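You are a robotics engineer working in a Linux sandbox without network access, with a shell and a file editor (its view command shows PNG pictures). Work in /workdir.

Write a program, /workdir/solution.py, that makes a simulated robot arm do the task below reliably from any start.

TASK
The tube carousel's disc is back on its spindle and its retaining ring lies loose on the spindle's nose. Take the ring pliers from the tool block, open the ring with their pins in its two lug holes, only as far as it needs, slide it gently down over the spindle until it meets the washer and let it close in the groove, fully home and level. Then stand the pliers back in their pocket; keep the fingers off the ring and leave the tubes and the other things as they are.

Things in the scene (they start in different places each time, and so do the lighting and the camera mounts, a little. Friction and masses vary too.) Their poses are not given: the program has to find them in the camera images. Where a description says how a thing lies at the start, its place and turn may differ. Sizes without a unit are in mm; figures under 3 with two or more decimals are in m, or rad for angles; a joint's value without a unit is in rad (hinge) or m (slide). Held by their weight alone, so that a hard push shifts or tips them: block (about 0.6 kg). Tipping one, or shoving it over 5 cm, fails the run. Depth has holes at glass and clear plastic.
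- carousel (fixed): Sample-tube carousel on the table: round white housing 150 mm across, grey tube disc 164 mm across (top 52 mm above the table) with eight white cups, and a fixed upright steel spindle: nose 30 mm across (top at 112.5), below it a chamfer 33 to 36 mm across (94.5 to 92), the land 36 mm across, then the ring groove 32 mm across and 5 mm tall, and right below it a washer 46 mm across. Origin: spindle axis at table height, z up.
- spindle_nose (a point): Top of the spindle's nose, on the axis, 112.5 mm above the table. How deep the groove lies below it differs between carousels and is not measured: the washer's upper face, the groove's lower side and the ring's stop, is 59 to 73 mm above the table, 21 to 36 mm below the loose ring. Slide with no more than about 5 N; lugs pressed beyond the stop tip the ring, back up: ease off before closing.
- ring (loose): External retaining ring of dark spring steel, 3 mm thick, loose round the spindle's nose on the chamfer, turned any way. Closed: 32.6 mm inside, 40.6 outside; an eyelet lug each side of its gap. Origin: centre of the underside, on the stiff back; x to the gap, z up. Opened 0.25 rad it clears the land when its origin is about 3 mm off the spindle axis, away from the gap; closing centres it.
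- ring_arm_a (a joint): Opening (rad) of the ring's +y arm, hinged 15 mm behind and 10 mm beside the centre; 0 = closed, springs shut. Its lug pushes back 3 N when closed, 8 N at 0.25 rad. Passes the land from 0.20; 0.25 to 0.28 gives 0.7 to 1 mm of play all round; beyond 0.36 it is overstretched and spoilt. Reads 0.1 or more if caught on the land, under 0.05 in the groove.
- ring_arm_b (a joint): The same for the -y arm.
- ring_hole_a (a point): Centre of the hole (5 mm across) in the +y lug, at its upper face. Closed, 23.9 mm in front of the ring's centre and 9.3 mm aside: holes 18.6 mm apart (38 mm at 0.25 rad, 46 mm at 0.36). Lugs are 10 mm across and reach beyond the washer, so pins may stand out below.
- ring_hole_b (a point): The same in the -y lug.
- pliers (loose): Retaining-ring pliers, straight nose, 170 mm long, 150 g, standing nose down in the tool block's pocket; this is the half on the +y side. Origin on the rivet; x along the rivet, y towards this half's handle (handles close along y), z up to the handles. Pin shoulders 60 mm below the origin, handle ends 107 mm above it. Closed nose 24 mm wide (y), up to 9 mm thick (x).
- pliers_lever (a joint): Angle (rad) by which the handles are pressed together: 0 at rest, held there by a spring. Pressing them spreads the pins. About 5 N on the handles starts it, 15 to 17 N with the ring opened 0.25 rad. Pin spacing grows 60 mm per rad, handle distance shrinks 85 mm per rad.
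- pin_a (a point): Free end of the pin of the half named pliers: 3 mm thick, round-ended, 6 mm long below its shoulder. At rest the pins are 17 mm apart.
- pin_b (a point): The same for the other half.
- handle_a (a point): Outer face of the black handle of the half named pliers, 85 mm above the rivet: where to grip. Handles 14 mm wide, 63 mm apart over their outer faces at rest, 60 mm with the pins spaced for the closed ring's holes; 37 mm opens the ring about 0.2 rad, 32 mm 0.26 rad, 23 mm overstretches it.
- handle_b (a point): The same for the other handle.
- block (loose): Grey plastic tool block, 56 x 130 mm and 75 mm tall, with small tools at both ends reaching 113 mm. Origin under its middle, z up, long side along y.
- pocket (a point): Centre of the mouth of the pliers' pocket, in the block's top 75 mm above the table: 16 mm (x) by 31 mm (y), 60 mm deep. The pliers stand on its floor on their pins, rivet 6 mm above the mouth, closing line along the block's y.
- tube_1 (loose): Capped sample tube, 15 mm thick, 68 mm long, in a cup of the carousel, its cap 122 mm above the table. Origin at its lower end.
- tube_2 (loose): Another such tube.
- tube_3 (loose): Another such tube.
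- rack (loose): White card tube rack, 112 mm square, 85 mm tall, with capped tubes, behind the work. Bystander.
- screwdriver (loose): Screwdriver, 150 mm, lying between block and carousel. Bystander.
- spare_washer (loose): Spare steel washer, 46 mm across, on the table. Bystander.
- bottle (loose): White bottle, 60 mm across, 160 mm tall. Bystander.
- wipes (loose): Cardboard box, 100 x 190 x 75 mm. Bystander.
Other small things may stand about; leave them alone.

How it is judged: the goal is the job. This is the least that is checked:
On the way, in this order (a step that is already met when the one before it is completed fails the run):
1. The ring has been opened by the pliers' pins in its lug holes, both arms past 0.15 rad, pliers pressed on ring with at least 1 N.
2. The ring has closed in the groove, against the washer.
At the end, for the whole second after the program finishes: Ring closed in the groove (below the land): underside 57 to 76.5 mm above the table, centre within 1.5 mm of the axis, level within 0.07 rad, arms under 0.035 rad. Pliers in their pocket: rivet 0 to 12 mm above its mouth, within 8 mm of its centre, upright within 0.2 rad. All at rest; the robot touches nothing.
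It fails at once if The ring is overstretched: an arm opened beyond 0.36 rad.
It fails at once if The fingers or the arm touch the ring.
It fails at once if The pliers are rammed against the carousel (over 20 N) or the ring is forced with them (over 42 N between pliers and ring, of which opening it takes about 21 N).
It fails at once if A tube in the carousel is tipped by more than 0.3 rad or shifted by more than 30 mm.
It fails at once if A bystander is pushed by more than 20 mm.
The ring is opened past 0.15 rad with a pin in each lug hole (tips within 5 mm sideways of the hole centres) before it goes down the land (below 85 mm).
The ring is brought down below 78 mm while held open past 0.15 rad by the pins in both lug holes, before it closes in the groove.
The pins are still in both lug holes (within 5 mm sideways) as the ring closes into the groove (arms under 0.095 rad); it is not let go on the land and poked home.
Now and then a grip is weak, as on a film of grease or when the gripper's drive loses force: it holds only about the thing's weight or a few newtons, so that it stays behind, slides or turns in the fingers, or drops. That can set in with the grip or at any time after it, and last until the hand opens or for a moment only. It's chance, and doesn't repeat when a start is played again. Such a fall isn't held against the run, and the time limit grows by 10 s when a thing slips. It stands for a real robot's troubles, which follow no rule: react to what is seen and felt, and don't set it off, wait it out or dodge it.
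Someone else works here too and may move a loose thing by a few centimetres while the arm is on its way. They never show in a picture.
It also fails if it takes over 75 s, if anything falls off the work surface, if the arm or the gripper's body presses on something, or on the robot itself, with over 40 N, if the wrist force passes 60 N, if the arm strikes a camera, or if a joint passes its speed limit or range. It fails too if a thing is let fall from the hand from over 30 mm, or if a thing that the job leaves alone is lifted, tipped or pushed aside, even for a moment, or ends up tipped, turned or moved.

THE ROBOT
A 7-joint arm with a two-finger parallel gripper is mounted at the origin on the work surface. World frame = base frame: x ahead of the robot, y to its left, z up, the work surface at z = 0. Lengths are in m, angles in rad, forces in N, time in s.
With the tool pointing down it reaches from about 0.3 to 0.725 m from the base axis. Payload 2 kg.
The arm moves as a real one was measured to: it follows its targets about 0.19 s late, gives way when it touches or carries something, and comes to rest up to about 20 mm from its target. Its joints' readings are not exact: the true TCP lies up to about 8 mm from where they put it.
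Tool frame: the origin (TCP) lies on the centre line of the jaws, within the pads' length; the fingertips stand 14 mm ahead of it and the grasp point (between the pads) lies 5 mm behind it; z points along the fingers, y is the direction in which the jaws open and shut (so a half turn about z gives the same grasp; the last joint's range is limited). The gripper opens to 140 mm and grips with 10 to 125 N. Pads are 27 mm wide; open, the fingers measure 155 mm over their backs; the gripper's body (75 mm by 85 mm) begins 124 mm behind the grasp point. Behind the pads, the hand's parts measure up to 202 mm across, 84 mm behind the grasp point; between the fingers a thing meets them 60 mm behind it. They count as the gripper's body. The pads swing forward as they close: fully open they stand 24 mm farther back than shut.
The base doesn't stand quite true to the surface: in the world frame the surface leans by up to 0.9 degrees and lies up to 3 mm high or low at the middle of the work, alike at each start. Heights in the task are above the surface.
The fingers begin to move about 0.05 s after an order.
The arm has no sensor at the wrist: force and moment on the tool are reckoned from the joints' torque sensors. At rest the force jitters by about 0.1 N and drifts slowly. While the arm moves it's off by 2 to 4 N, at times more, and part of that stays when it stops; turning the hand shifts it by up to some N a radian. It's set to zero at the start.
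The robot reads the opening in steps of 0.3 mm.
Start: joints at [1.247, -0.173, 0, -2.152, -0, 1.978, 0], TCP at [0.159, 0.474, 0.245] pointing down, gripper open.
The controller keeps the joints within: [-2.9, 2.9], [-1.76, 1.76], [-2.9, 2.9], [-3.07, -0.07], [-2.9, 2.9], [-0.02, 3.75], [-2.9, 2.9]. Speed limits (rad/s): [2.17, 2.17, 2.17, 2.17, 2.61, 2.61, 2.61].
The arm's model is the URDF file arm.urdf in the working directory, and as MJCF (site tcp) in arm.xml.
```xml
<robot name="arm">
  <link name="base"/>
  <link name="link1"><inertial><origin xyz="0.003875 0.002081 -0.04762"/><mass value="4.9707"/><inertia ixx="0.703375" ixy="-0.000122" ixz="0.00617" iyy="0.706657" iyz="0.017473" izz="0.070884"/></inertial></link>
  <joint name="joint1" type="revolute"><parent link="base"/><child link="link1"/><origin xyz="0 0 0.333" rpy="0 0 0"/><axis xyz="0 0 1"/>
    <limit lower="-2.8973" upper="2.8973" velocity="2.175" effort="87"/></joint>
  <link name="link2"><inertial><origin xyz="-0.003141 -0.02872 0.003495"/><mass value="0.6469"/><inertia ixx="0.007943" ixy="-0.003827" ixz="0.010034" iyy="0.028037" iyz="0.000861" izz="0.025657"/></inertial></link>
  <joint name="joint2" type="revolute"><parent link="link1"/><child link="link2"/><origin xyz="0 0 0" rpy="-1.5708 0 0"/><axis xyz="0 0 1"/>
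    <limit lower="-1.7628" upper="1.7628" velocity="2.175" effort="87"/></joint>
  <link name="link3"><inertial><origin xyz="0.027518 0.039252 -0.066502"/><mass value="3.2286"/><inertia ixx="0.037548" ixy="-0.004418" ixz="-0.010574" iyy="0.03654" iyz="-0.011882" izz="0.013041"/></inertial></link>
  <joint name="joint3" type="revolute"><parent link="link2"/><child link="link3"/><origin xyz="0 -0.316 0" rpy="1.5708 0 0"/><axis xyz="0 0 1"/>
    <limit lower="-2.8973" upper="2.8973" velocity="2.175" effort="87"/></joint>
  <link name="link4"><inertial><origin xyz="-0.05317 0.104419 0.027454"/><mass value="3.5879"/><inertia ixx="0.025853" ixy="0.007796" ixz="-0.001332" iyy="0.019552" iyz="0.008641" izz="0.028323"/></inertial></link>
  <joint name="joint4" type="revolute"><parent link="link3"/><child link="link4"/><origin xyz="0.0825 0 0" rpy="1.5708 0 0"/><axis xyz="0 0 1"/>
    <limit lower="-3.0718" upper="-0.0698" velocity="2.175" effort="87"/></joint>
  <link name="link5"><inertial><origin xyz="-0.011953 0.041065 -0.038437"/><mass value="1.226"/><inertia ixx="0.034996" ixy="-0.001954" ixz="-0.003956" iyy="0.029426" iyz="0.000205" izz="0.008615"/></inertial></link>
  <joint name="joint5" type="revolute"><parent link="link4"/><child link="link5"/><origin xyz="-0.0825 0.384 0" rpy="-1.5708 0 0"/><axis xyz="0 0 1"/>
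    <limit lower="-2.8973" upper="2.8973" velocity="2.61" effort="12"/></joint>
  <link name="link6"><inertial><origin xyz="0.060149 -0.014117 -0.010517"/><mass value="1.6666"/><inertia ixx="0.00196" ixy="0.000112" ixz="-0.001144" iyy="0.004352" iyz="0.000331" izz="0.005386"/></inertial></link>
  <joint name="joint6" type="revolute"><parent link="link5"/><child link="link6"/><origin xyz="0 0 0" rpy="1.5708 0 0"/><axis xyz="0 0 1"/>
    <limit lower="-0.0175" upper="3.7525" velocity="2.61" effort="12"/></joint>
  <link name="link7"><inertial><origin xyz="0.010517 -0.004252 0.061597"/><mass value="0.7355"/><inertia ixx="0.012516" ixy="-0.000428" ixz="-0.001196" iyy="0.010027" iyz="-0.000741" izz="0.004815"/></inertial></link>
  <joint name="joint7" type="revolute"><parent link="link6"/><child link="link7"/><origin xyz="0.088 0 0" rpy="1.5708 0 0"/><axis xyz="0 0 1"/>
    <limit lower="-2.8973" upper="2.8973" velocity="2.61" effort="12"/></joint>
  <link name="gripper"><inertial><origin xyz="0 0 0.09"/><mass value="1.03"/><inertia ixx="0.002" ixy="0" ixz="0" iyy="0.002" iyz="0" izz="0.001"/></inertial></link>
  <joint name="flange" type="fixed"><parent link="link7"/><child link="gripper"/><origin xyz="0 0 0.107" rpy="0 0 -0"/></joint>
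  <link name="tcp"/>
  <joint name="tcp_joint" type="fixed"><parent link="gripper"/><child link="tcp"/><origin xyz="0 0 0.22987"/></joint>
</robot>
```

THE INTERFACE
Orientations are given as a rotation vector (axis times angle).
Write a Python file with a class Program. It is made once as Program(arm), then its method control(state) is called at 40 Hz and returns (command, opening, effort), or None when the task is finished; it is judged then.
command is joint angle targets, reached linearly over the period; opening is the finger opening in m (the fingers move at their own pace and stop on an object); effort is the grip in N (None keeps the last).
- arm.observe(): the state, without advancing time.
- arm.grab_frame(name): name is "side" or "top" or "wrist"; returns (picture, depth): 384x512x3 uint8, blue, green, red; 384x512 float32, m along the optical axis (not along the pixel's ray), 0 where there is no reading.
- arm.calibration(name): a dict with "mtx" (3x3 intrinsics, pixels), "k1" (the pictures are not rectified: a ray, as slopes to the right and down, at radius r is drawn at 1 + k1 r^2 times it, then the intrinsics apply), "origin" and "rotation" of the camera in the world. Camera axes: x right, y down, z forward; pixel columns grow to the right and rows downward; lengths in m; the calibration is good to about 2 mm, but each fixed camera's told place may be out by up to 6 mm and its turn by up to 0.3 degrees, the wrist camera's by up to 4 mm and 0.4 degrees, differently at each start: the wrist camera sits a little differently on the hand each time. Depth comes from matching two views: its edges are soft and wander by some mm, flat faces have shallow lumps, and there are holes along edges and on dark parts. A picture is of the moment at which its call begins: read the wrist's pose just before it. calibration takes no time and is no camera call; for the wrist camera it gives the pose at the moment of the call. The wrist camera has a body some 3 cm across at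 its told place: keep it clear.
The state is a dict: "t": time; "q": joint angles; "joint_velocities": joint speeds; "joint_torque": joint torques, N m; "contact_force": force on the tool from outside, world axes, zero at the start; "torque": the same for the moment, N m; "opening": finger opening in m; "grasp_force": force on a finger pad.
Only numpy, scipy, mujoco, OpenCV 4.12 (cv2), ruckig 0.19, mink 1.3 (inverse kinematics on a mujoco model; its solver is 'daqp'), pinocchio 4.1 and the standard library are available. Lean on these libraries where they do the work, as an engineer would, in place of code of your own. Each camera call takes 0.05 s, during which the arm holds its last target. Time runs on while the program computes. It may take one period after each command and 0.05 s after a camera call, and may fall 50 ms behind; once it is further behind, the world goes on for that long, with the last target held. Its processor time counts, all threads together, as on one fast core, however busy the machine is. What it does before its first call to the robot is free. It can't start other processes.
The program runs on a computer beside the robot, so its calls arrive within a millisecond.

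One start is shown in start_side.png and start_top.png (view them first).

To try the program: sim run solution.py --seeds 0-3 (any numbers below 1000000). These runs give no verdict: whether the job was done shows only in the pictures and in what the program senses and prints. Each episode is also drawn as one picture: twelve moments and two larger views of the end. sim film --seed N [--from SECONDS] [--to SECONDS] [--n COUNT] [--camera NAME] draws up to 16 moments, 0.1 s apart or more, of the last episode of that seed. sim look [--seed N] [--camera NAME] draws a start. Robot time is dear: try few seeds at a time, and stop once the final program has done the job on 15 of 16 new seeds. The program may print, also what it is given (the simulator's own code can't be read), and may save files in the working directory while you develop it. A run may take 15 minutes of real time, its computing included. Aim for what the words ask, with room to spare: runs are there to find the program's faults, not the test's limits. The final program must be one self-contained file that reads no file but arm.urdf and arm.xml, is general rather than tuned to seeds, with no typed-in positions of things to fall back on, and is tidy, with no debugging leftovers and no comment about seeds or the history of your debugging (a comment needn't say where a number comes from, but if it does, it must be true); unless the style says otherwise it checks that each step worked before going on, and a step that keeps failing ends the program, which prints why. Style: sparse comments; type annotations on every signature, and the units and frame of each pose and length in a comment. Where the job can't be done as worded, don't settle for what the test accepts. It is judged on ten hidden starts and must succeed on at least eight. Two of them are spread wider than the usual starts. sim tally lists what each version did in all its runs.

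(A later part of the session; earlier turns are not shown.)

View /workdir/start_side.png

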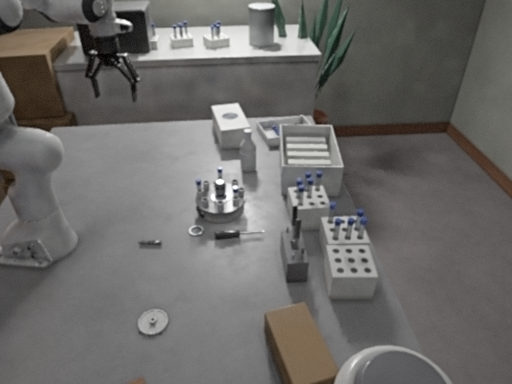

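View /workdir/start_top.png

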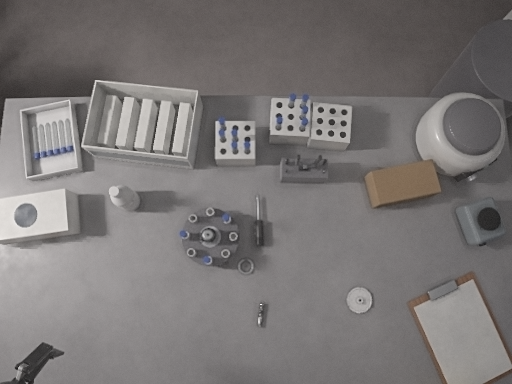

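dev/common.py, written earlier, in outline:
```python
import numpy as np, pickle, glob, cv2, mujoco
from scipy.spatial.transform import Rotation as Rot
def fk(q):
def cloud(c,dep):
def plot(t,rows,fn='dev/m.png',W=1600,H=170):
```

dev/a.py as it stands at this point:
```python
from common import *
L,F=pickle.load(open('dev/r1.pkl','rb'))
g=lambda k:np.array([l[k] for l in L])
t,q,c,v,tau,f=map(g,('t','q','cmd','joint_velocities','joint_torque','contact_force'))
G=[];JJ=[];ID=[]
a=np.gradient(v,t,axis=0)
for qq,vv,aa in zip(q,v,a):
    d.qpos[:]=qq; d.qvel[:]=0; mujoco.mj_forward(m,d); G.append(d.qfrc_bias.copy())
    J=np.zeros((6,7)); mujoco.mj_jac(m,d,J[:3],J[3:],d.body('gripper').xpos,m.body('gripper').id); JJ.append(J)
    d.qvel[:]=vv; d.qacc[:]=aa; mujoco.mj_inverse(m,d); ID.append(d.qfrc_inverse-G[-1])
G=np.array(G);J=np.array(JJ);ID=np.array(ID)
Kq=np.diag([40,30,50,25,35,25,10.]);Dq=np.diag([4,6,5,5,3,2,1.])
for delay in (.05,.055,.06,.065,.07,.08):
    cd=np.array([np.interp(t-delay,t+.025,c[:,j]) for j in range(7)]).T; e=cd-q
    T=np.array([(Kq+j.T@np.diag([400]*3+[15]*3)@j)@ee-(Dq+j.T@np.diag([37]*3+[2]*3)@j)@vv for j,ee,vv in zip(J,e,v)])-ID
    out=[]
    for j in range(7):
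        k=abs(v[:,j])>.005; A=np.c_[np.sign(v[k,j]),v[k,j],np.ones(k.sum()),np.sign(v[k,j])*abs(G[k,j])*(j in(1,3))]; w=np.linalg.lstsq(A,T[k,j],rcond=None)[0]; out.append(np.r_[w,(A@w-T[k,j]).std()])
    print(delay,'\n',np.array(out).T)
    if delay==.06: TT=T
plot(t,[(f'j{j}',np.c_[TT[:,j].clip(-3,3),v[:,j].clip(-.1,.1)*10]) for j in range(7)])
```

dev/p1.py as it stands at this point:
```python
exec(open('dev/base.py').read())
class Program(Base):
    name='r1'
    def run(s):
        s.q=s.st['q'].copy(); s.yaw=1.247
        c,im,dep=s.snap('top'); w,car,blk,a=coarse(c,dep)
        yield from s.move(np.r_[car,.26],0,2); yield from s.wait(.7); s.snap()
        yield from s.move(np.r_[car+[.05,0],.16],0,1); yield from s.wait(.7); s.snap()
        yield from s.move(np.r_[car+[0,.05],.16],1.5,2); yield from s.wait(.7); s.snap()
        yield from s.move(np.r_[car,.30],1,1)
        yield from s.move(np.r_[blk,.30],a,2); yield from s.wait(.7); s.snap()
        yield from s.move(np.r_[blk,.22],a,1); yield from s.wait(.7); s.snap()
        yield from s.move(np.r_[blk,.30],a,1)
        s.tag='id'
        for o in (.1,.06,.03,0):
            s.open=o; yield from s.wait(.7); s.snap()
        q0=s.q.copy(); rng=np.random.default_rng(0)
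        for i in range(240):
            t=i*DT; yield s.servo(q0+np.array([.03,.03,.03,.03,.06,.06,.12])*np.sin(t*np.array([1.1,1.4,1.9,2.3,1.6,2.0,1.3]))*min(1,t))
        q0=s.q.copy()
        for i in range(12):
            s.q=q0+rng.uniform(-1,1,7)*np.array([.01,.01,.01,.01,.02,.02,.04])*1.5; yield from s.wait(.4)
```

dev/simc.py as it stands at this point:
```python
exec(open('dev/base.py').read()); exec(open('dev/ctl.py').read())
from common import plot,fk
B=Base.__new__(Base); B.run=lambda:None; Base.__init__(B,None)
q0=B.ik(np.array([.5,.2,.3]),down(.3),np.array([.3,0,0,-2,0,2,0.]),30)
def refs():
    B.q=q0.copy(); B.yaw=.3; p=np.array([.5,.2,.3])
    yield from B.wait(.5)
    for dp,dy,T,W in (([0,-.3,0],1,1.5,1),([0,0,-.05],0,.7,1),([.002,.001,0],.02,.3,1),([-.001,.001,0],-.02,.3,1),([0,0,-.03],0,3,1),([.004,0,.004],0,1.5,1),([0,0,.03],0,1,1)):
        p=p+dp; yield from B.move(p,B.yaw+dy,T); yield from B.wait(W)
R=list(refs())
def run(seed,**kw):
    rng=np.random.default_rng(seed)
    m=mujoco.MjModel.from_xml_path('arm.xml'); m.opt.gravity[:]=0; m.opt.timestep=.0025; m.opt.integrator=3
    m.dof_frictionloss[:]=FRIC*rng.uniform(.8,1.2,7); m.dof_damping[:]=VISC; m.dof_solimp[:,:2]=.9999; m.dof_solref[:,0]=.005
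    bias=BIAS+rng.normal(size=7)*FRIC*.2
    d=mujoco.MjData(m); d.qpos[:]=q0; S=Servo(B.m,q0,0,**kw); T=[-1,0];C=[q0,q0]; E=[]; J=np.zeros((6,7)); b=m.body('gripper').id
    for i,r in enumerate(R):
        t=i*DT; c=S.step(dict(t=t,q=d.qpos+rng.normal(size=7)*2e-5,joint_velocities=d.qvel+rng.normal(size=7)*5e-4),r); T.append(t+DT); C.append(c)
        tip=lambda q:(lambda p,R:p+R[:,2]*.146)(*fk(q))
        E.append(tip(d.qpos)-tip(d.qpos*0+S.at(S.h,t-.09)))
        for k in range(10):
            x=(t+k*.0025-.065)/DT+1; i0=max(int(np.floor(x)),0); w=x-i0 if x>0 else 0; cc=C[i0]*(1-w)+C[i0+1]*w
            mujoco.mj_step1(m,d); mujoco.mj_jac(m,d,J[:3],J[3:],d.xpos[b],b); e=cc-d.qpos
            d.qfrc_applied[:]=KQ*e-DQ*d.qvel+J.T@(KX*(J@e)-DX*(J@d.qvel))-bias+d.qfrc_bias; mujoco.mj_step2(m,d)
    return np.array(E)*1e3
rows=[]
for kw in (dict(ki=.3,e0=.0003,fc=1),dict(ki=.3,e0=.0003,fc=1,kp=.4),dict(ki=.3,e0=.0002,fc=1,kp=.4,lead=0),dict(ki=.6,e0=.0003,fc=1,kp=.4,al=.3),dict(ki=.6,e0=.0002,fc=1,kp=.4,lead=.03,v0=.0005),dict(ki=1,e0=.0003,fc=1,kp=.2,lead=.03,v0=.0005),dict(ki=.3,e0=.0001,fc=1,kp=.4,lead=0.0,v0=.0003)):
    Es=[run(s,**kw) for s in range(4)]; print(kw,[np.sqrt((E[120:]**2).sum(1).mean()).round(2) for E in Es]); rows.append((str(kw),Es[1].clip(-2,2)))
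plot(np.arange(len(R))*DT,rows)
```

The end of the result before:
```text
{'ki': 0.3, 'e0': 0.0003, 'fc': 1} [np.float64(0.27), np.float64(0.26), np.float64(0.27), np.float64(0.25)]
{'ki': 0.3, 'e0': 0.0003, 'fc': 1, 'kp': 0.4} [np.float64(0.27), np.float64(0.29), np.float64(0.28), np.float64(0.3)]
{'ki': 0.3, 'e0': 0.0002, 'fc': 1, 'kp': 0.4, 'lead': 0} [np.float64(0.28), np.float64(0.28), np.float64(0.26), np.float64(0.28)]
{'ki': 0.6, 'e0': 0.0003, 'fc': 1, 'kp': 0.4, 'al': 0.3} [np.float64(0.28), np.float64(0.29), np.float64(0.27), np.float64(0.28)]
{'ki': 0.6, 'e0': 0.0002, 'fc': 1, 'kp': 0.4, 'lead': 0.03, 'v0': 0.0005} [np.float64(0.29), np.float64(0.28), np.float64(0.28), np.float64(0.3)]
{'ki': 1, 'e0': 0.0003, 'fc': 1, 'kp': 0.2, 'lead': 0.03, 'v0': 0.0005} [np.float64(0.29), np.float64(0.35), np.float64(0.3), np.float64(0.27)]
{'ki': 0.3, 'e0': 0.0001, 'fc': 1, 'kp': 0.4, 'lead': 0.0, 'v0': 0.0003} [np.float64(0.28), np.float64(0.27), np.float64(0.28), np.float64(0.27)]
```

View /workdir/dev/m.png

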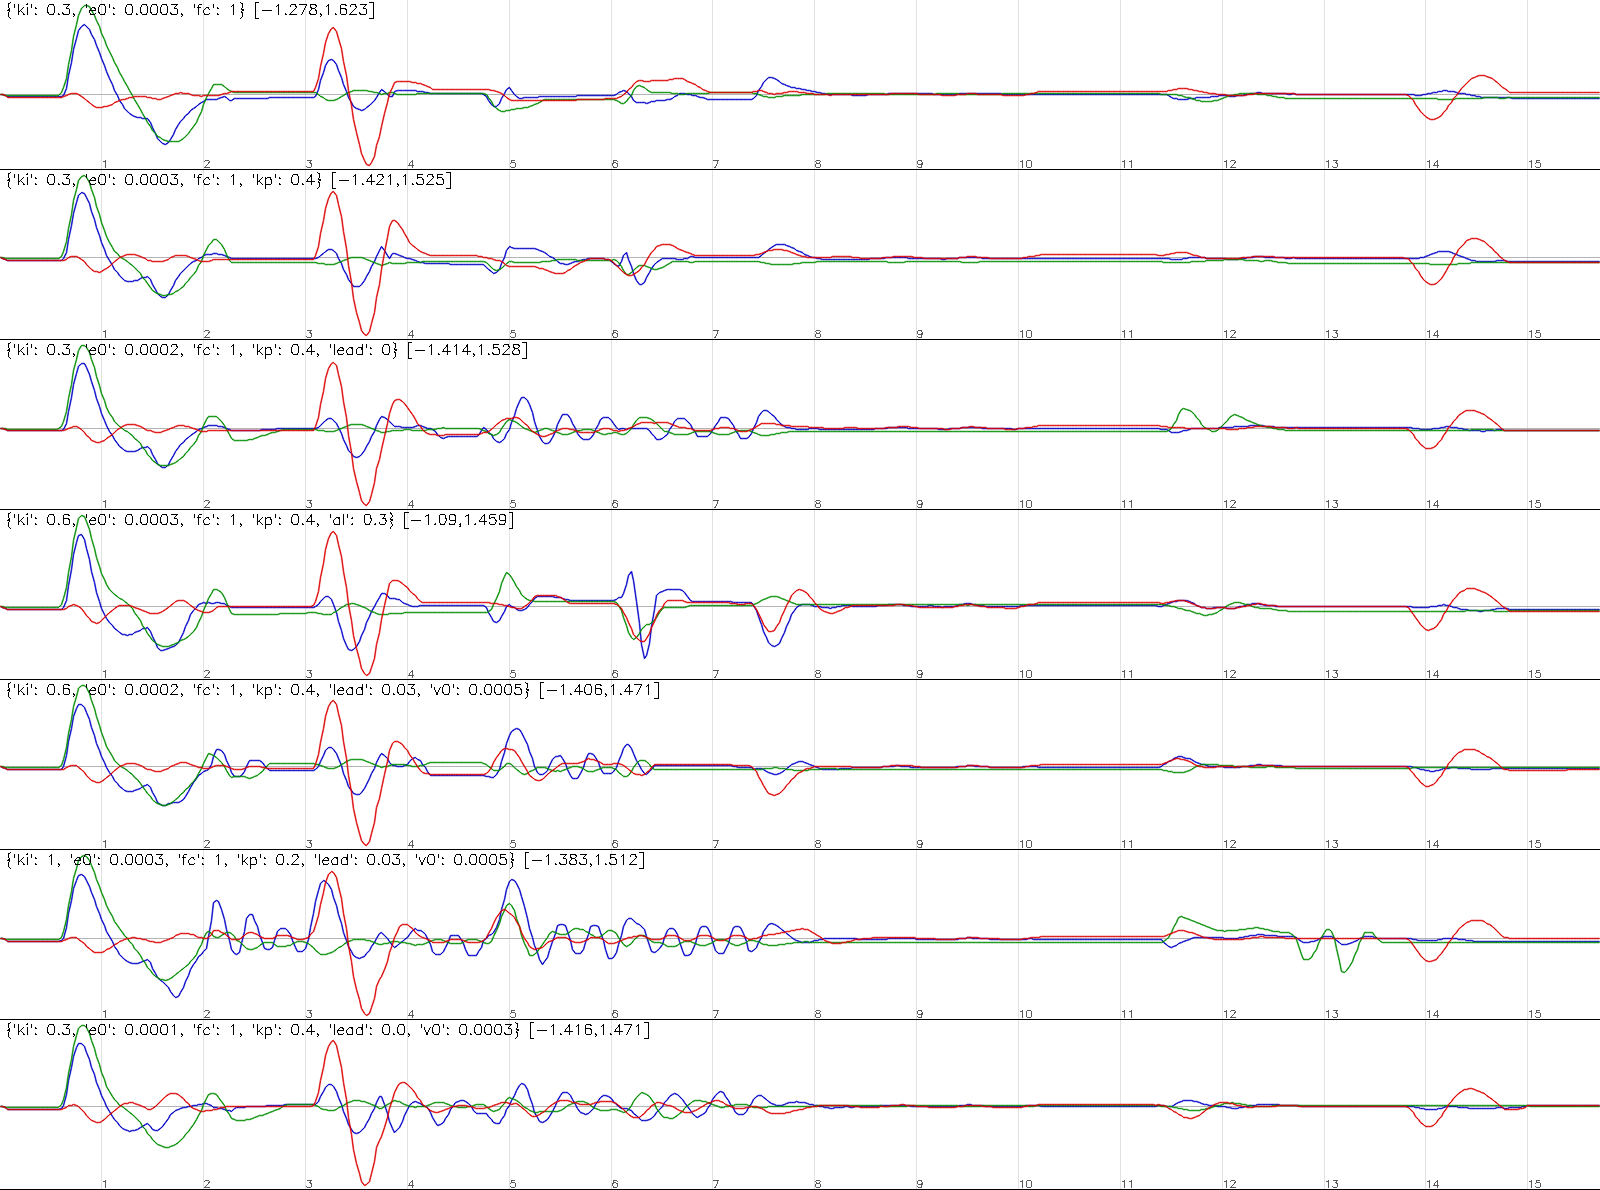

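```bash
cd /workdir; cat > dev/p2.py <<'E'
exec(open('dev/base.py').read()); exec(open('dev/ctl.py').read())
class Program(Base):
    name='r2'
    def servo(s,q):
        s.q=q; return s.S.step(s.st,q)
    def run(s):
        s.q=s.st['q'].copy(); s.yaw=1.247
        c,im,dep=s.snap('top'); w,car,blk,a=coarse(c,dep)
        yield s.q
        s.S=Servo(s.m,s.q,s.st['t'],ki=.3,e0=.0003,fc=1)
        s.open=.1
        yield from s.move(np.r_[car,.26],0,1.7); yield from s.wait(.3); c,im,dep=s.snap()
        P=cloud(c,dep); P=P[(np.hypot(*(P[:,:2]-car).T)<.03)]; top=np.percentile(P[:,2],90); N=P[P[:,2]>top-.004].mean(0); print('nose',N)
        yield from s.move(np.r_[blk,.24],a,2); yield from s.wait(.4); c,im,dep=s.snap()
        P=cloud(c,dep); P=P[(np.hypot(*(P[:,:2]-blk).T)<.08)]
        z=np.median(P[(P[:,2]>.06)&(P[:,2]<.095),2]); r=cv2.minAreaRect((P[abs(P[:,2]-z)<.003,:2]*1e3).astype(np.float32)); print(z,r)
        H=P[P[:,2]>z+.10]; print(H.mean(0),np.ptp(H,axis=0)); y=(H[:,:2]-blk)@[-np.sin(a),np.cos(a)]; A,B=H[y>0].mean(0),H[y<0].mean(0); print(A,B)
        g=(A+B)/2; g[2]=z+.091-.005; a=np.arctan2(-(A-B)[0],(A-B)[1])
        yield from s.move(g,a,1.2); yield from s.wait(.3); s.snap()
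        s.tag='grip'; s.S.hold=True
        for o in np.arange(.08,.0599,-.0005): s.open=o; yield from s.wait(.026)
        yield from s.wait(.4); s.snap()
        yield from s.move(g+[0,0,.03],a,.8); s.S.hold=False
        yield from s.move(g+[0,0,.08],a,.8); yield from s.wait(.3); s.snap()
        yield from s.move(g+[0,0,.16],a,.8); yield from s.wait(.3); s.snap()
        yield from s.move(N+[0,0,.21],0,2); yield from s.wait(.3); s.snap()
        yield from s.move(N+[-.024,0.012,.155],0,1); yield from s.wait(.3); s.snap(); s.snap('side')
        s.tag='sq'
        for o in np.arange(.06,.031,-.0005): s.open=o; yield from s.wait(.026)
        yield from s.wait(.3); s.snap()
        for o in np.arange(.031,.0601,.0005): s.open=o; yield from s.wait(.026)
        yield from s.wait(.3); s.snap()
E
sim run dev/p2.py --seeds 0; cat > dev/a.py <<'E'
from common import *
L,F=pickle.load(open('dev/r2.pkl','rb'))
F=[f for f in F if f[0]=='wrist'][2:]
o=[]
for n,tag,st,c,im,dep in F:
    h=cv2.applyColorMap(np.clip((dep-.2)/.22*255,0,255).astype(np.uint8),cv2.COLORMAP_TURBO); h[dep==0]=0
    z=lambda I:cv2.resize(I[140:260,195:295],None,fx=4,fy=4,interpolation=cv2.INTER_CUBIC)
    o.append(np.vstack([z(cv2.convertScaleAbs(im,alpha=1.5)),z(h)]))
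cv2.imwrite('dev/m1.png',np.hstack(o[:4]));cv2.imwrite('dev/m2.png',np.hstack(o[4:]))
g=lambda k:np.array([l[k] for l in L])
t,q,r=g('t'),g('q'),g('ref')
rr=np.array([np.interp(t-.09,t,r[:,j]) for j in range(7)]).T
plot(t,[('e',np.array([fk(a)[0]-fk(b)[0] for a,b in zip(q,rr)]).clip(-.002,.002)),('f',g('contact_force')),('gf',g('grasp_force')),('op',np.c_[g('op'),g('opening')].clip(0,.07))])
E
python dev/a.py
```

View /workdir/dev/m.png

View /workdir/dev/m1.png

View /workdir/dev/m2.png

```text
seed 0: stopped at 13.96 s: the force at the wrist passed 60 N (13.96 s, 0.23 s of it while the program computed)
  peaks (forces smoothed over 0.04 s; joint_speed as a share of its limit): {'wrist_N': 61.0, 'joint_speed': 0.79}
  printed:
    [0.0025 0.0085 0.0036] 2.3621817 [0.448 0.264] (np.float32(1.9222982), array([ 0.456, -0.104]), np.float64(-0.4363323129985824))
    nose [0.4319 0.2662 0.4149]
    0.07780260097077796 ((456.59173583984375, -118.27037048339844), (127.08358001708984, 56.566650390625), 62.57842254638672)
    [ 0.4503 -0.1008  0.3575] [0.1193 0.1547 0.2215]
    [ 0.4681 -0.0614  0.3594] [ 0.4323 -0.1407  0.3556]
seed 0 drawn, picture: /workdir/pics/film_4_0.png
1 run
Traceback (most recent call last):
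  File "/workdir/dev/a.py", line 2, in <module>
    L,F=pickle.load(open('dev/r2.pkl','rb'))
                    ~~~~^^^^^^^^^^^^^^^^^^^
FileNotFoundError: [Errno 2] No such file or directory: 'dev/r2.pkl'
```

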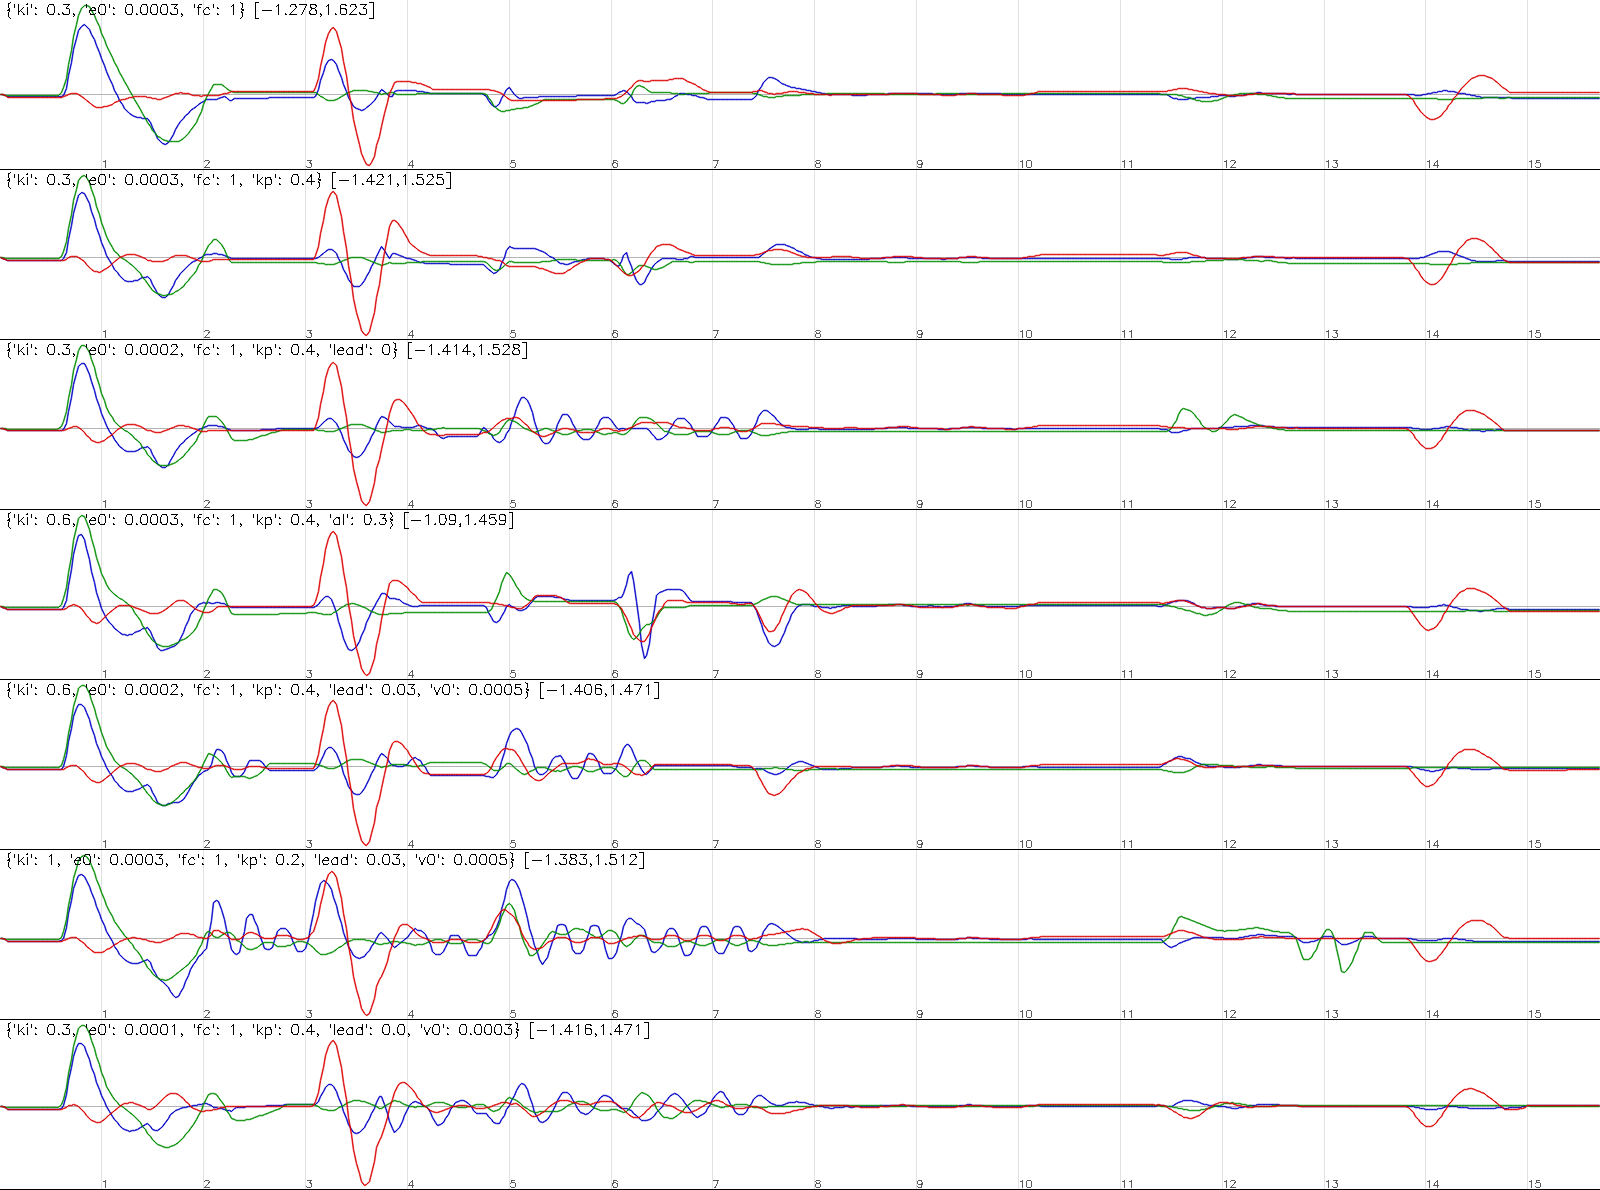

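```text
The path /workdir/dev/m1.png does not exist. Please provide a valid path.
```

```text
The path /workdir/dev/m2.png does not exist. Please provide a valid path.
```

```bash
cd /workdir; sed -i 's/P=cloud(c,dep); /P=cloud(c,dep); P=P[P[:,2]<.21]; /' dev/p2.py; sim run dev/p2.py --seeds 0; python dev/a.py
```

View /workdir/dev/m.png

View /workdir/dev/m1.png

View /workdir/dev/m2.png

```text
seed 0: ran (19.37 s, 0.23 s of it while the program computed)
  peaks (forces smoothed over 0.04 s; joint_speed as a share of its limit): {'wrist_N': 4.09, 'joint_speed': 0.38}
  printed:
    [0.0025 0.0085 0.0036] 2.3621817 [0.448 0.264] (np.float32(1.9222982), array([ 0.456, -0.104]), np.float64(-0.4363323129985824))
    nose [0.4506 0.2584 0.117 ]
    0.0777685382521495 ((456.41021728515625, -118.8091049194336), (127.76705169677734, 56.05695724487305), 63.20212936401367)
    [ 0.455  -0.1171  0.1873] [0.0634 0.1375 0.0314]
    [ 0.4678 -0.089   0.1871] [ 0.4434 -0.1424  0.1875]
seed 0 drawn, picture: /workdir/pics/film_5_0.png
1 run
```

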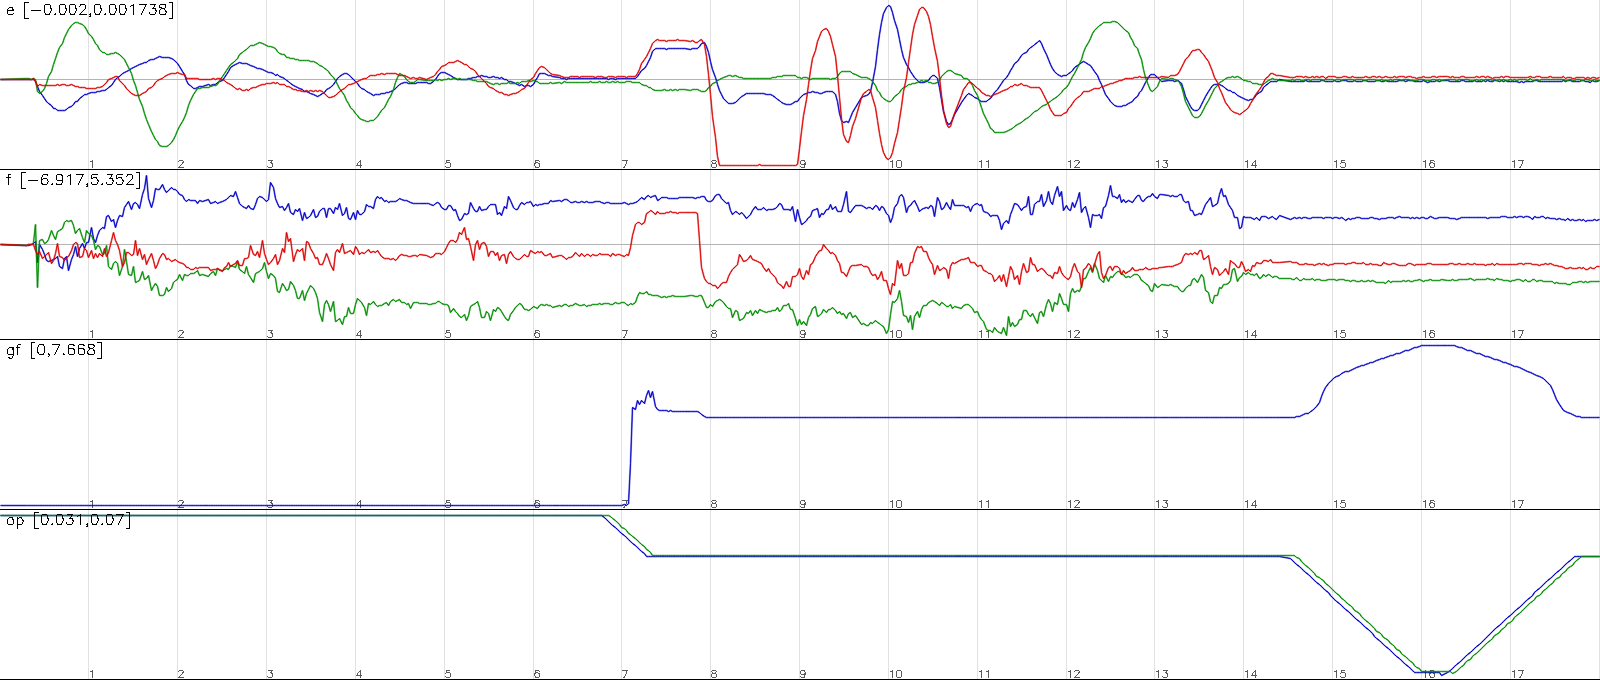

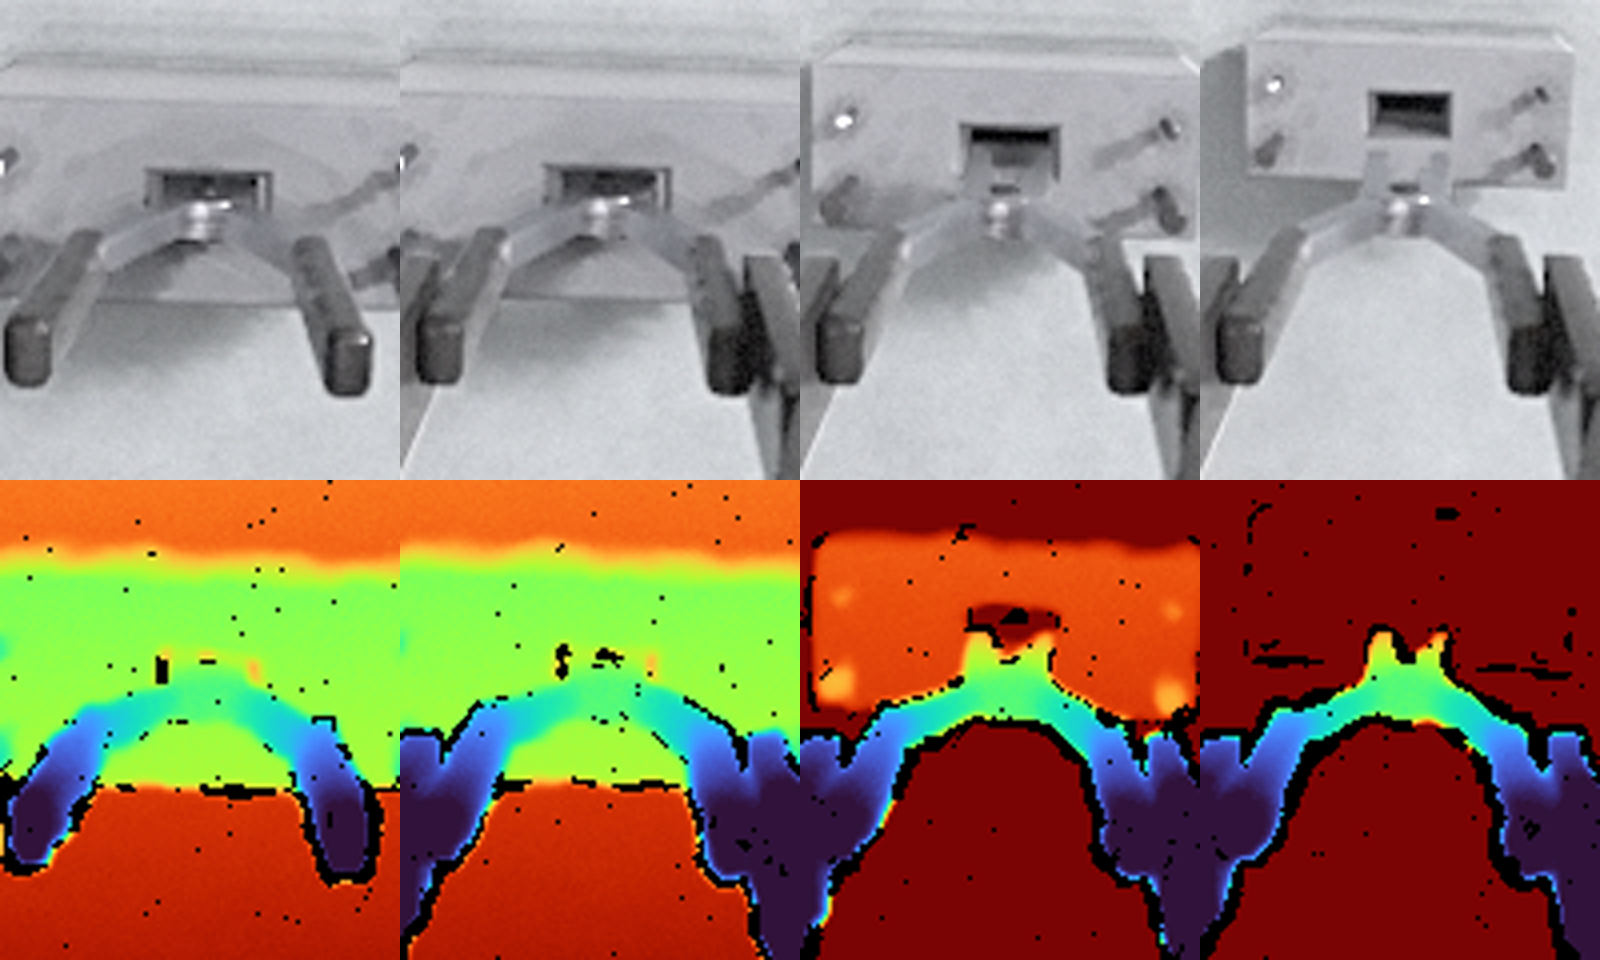

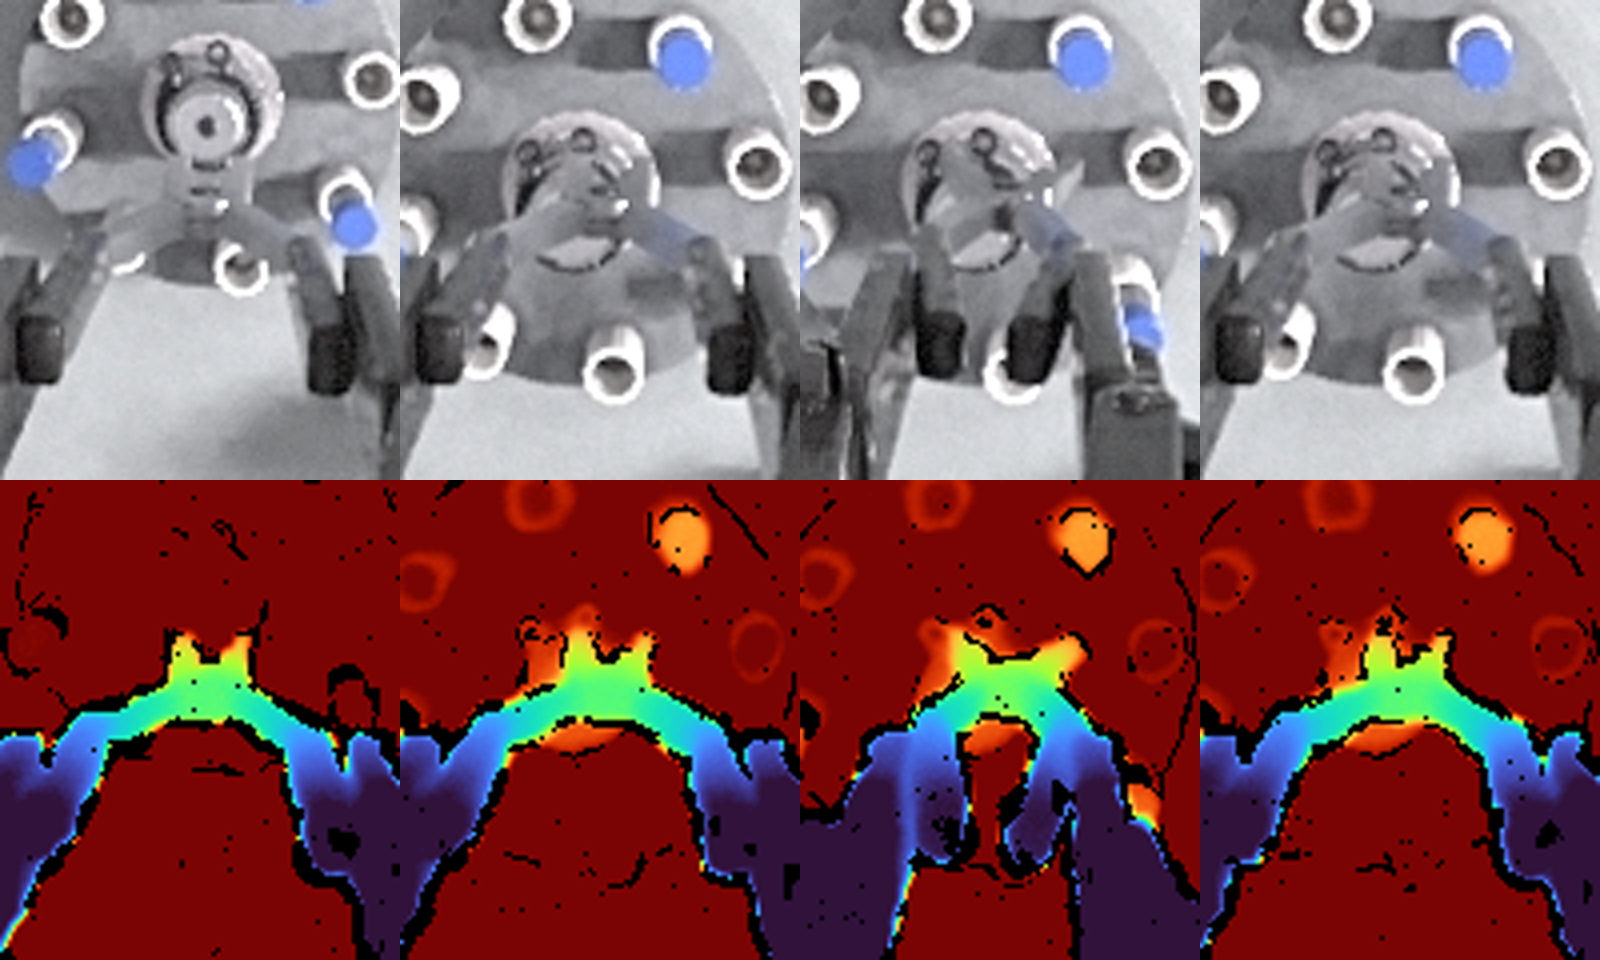

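```bash
cd /workdir; cat > dev/a.py <<'E'
from common import *
L,F=pickle.load(open('dev/r2.pkl','rb'))
F=[f for f in F if f[0]=='wrist'][2:]
o=[]
for n,tag,st,c,im,dep in [F[i] for i in (2,3,4,5,6,7)]:
    g=cv2.cvtColor(im,cv2.COLOR_BGR2GRAY)[160:205,220:272]
    o.append(cv2.resize(np.clip((g-30.)*2.2,0,255).astype(np.uint8),None,fx=11,fy=11,interpolation=cv2.INTER_CUBIC))
cv2.imwrite('dev/m1.png',np.vstack([np.hstack(o[:3]),np.hstack(o[3:])]))
I=np.full((1000,1500,3),255,np.uint8)
for k,i in enumerate((3,4)):
    n,tag,st,c,im,dep=F[i]; p,R=fk(st['q']); P=((cloud(c,dep)-p)@R)[dep>0]; P=P[(abs(P[:,0])<.03)&(abs(P[:,1])<.05)&(P[:,2]>-.04)&(P[:,2]<.16)]
    for x,y,z in P*5000:
        cv2.circle(I,(int(300+y),int(200+z)),1,(255*k,0,0),-1); cv2.circle(I,(int(800+400*k+x),int(200+z)),1,(0,0,255) if y>0 else (0,150,0),-1)
for z in range(-40,160,10): cv2.putText(I,str(z),(600,200+z*5),0,.4,(0,0,0))
for x in (300,800,1200): cv2.line(I,(x,0),(x,1000),(200,200,200))
cv2.imwrite('dev/m2.png',I)
E
python dev/a.py
```

View /workdir/dev/m1.png

View /workdir/dev/m2.png

View /workdir/pics/film_5_0.png

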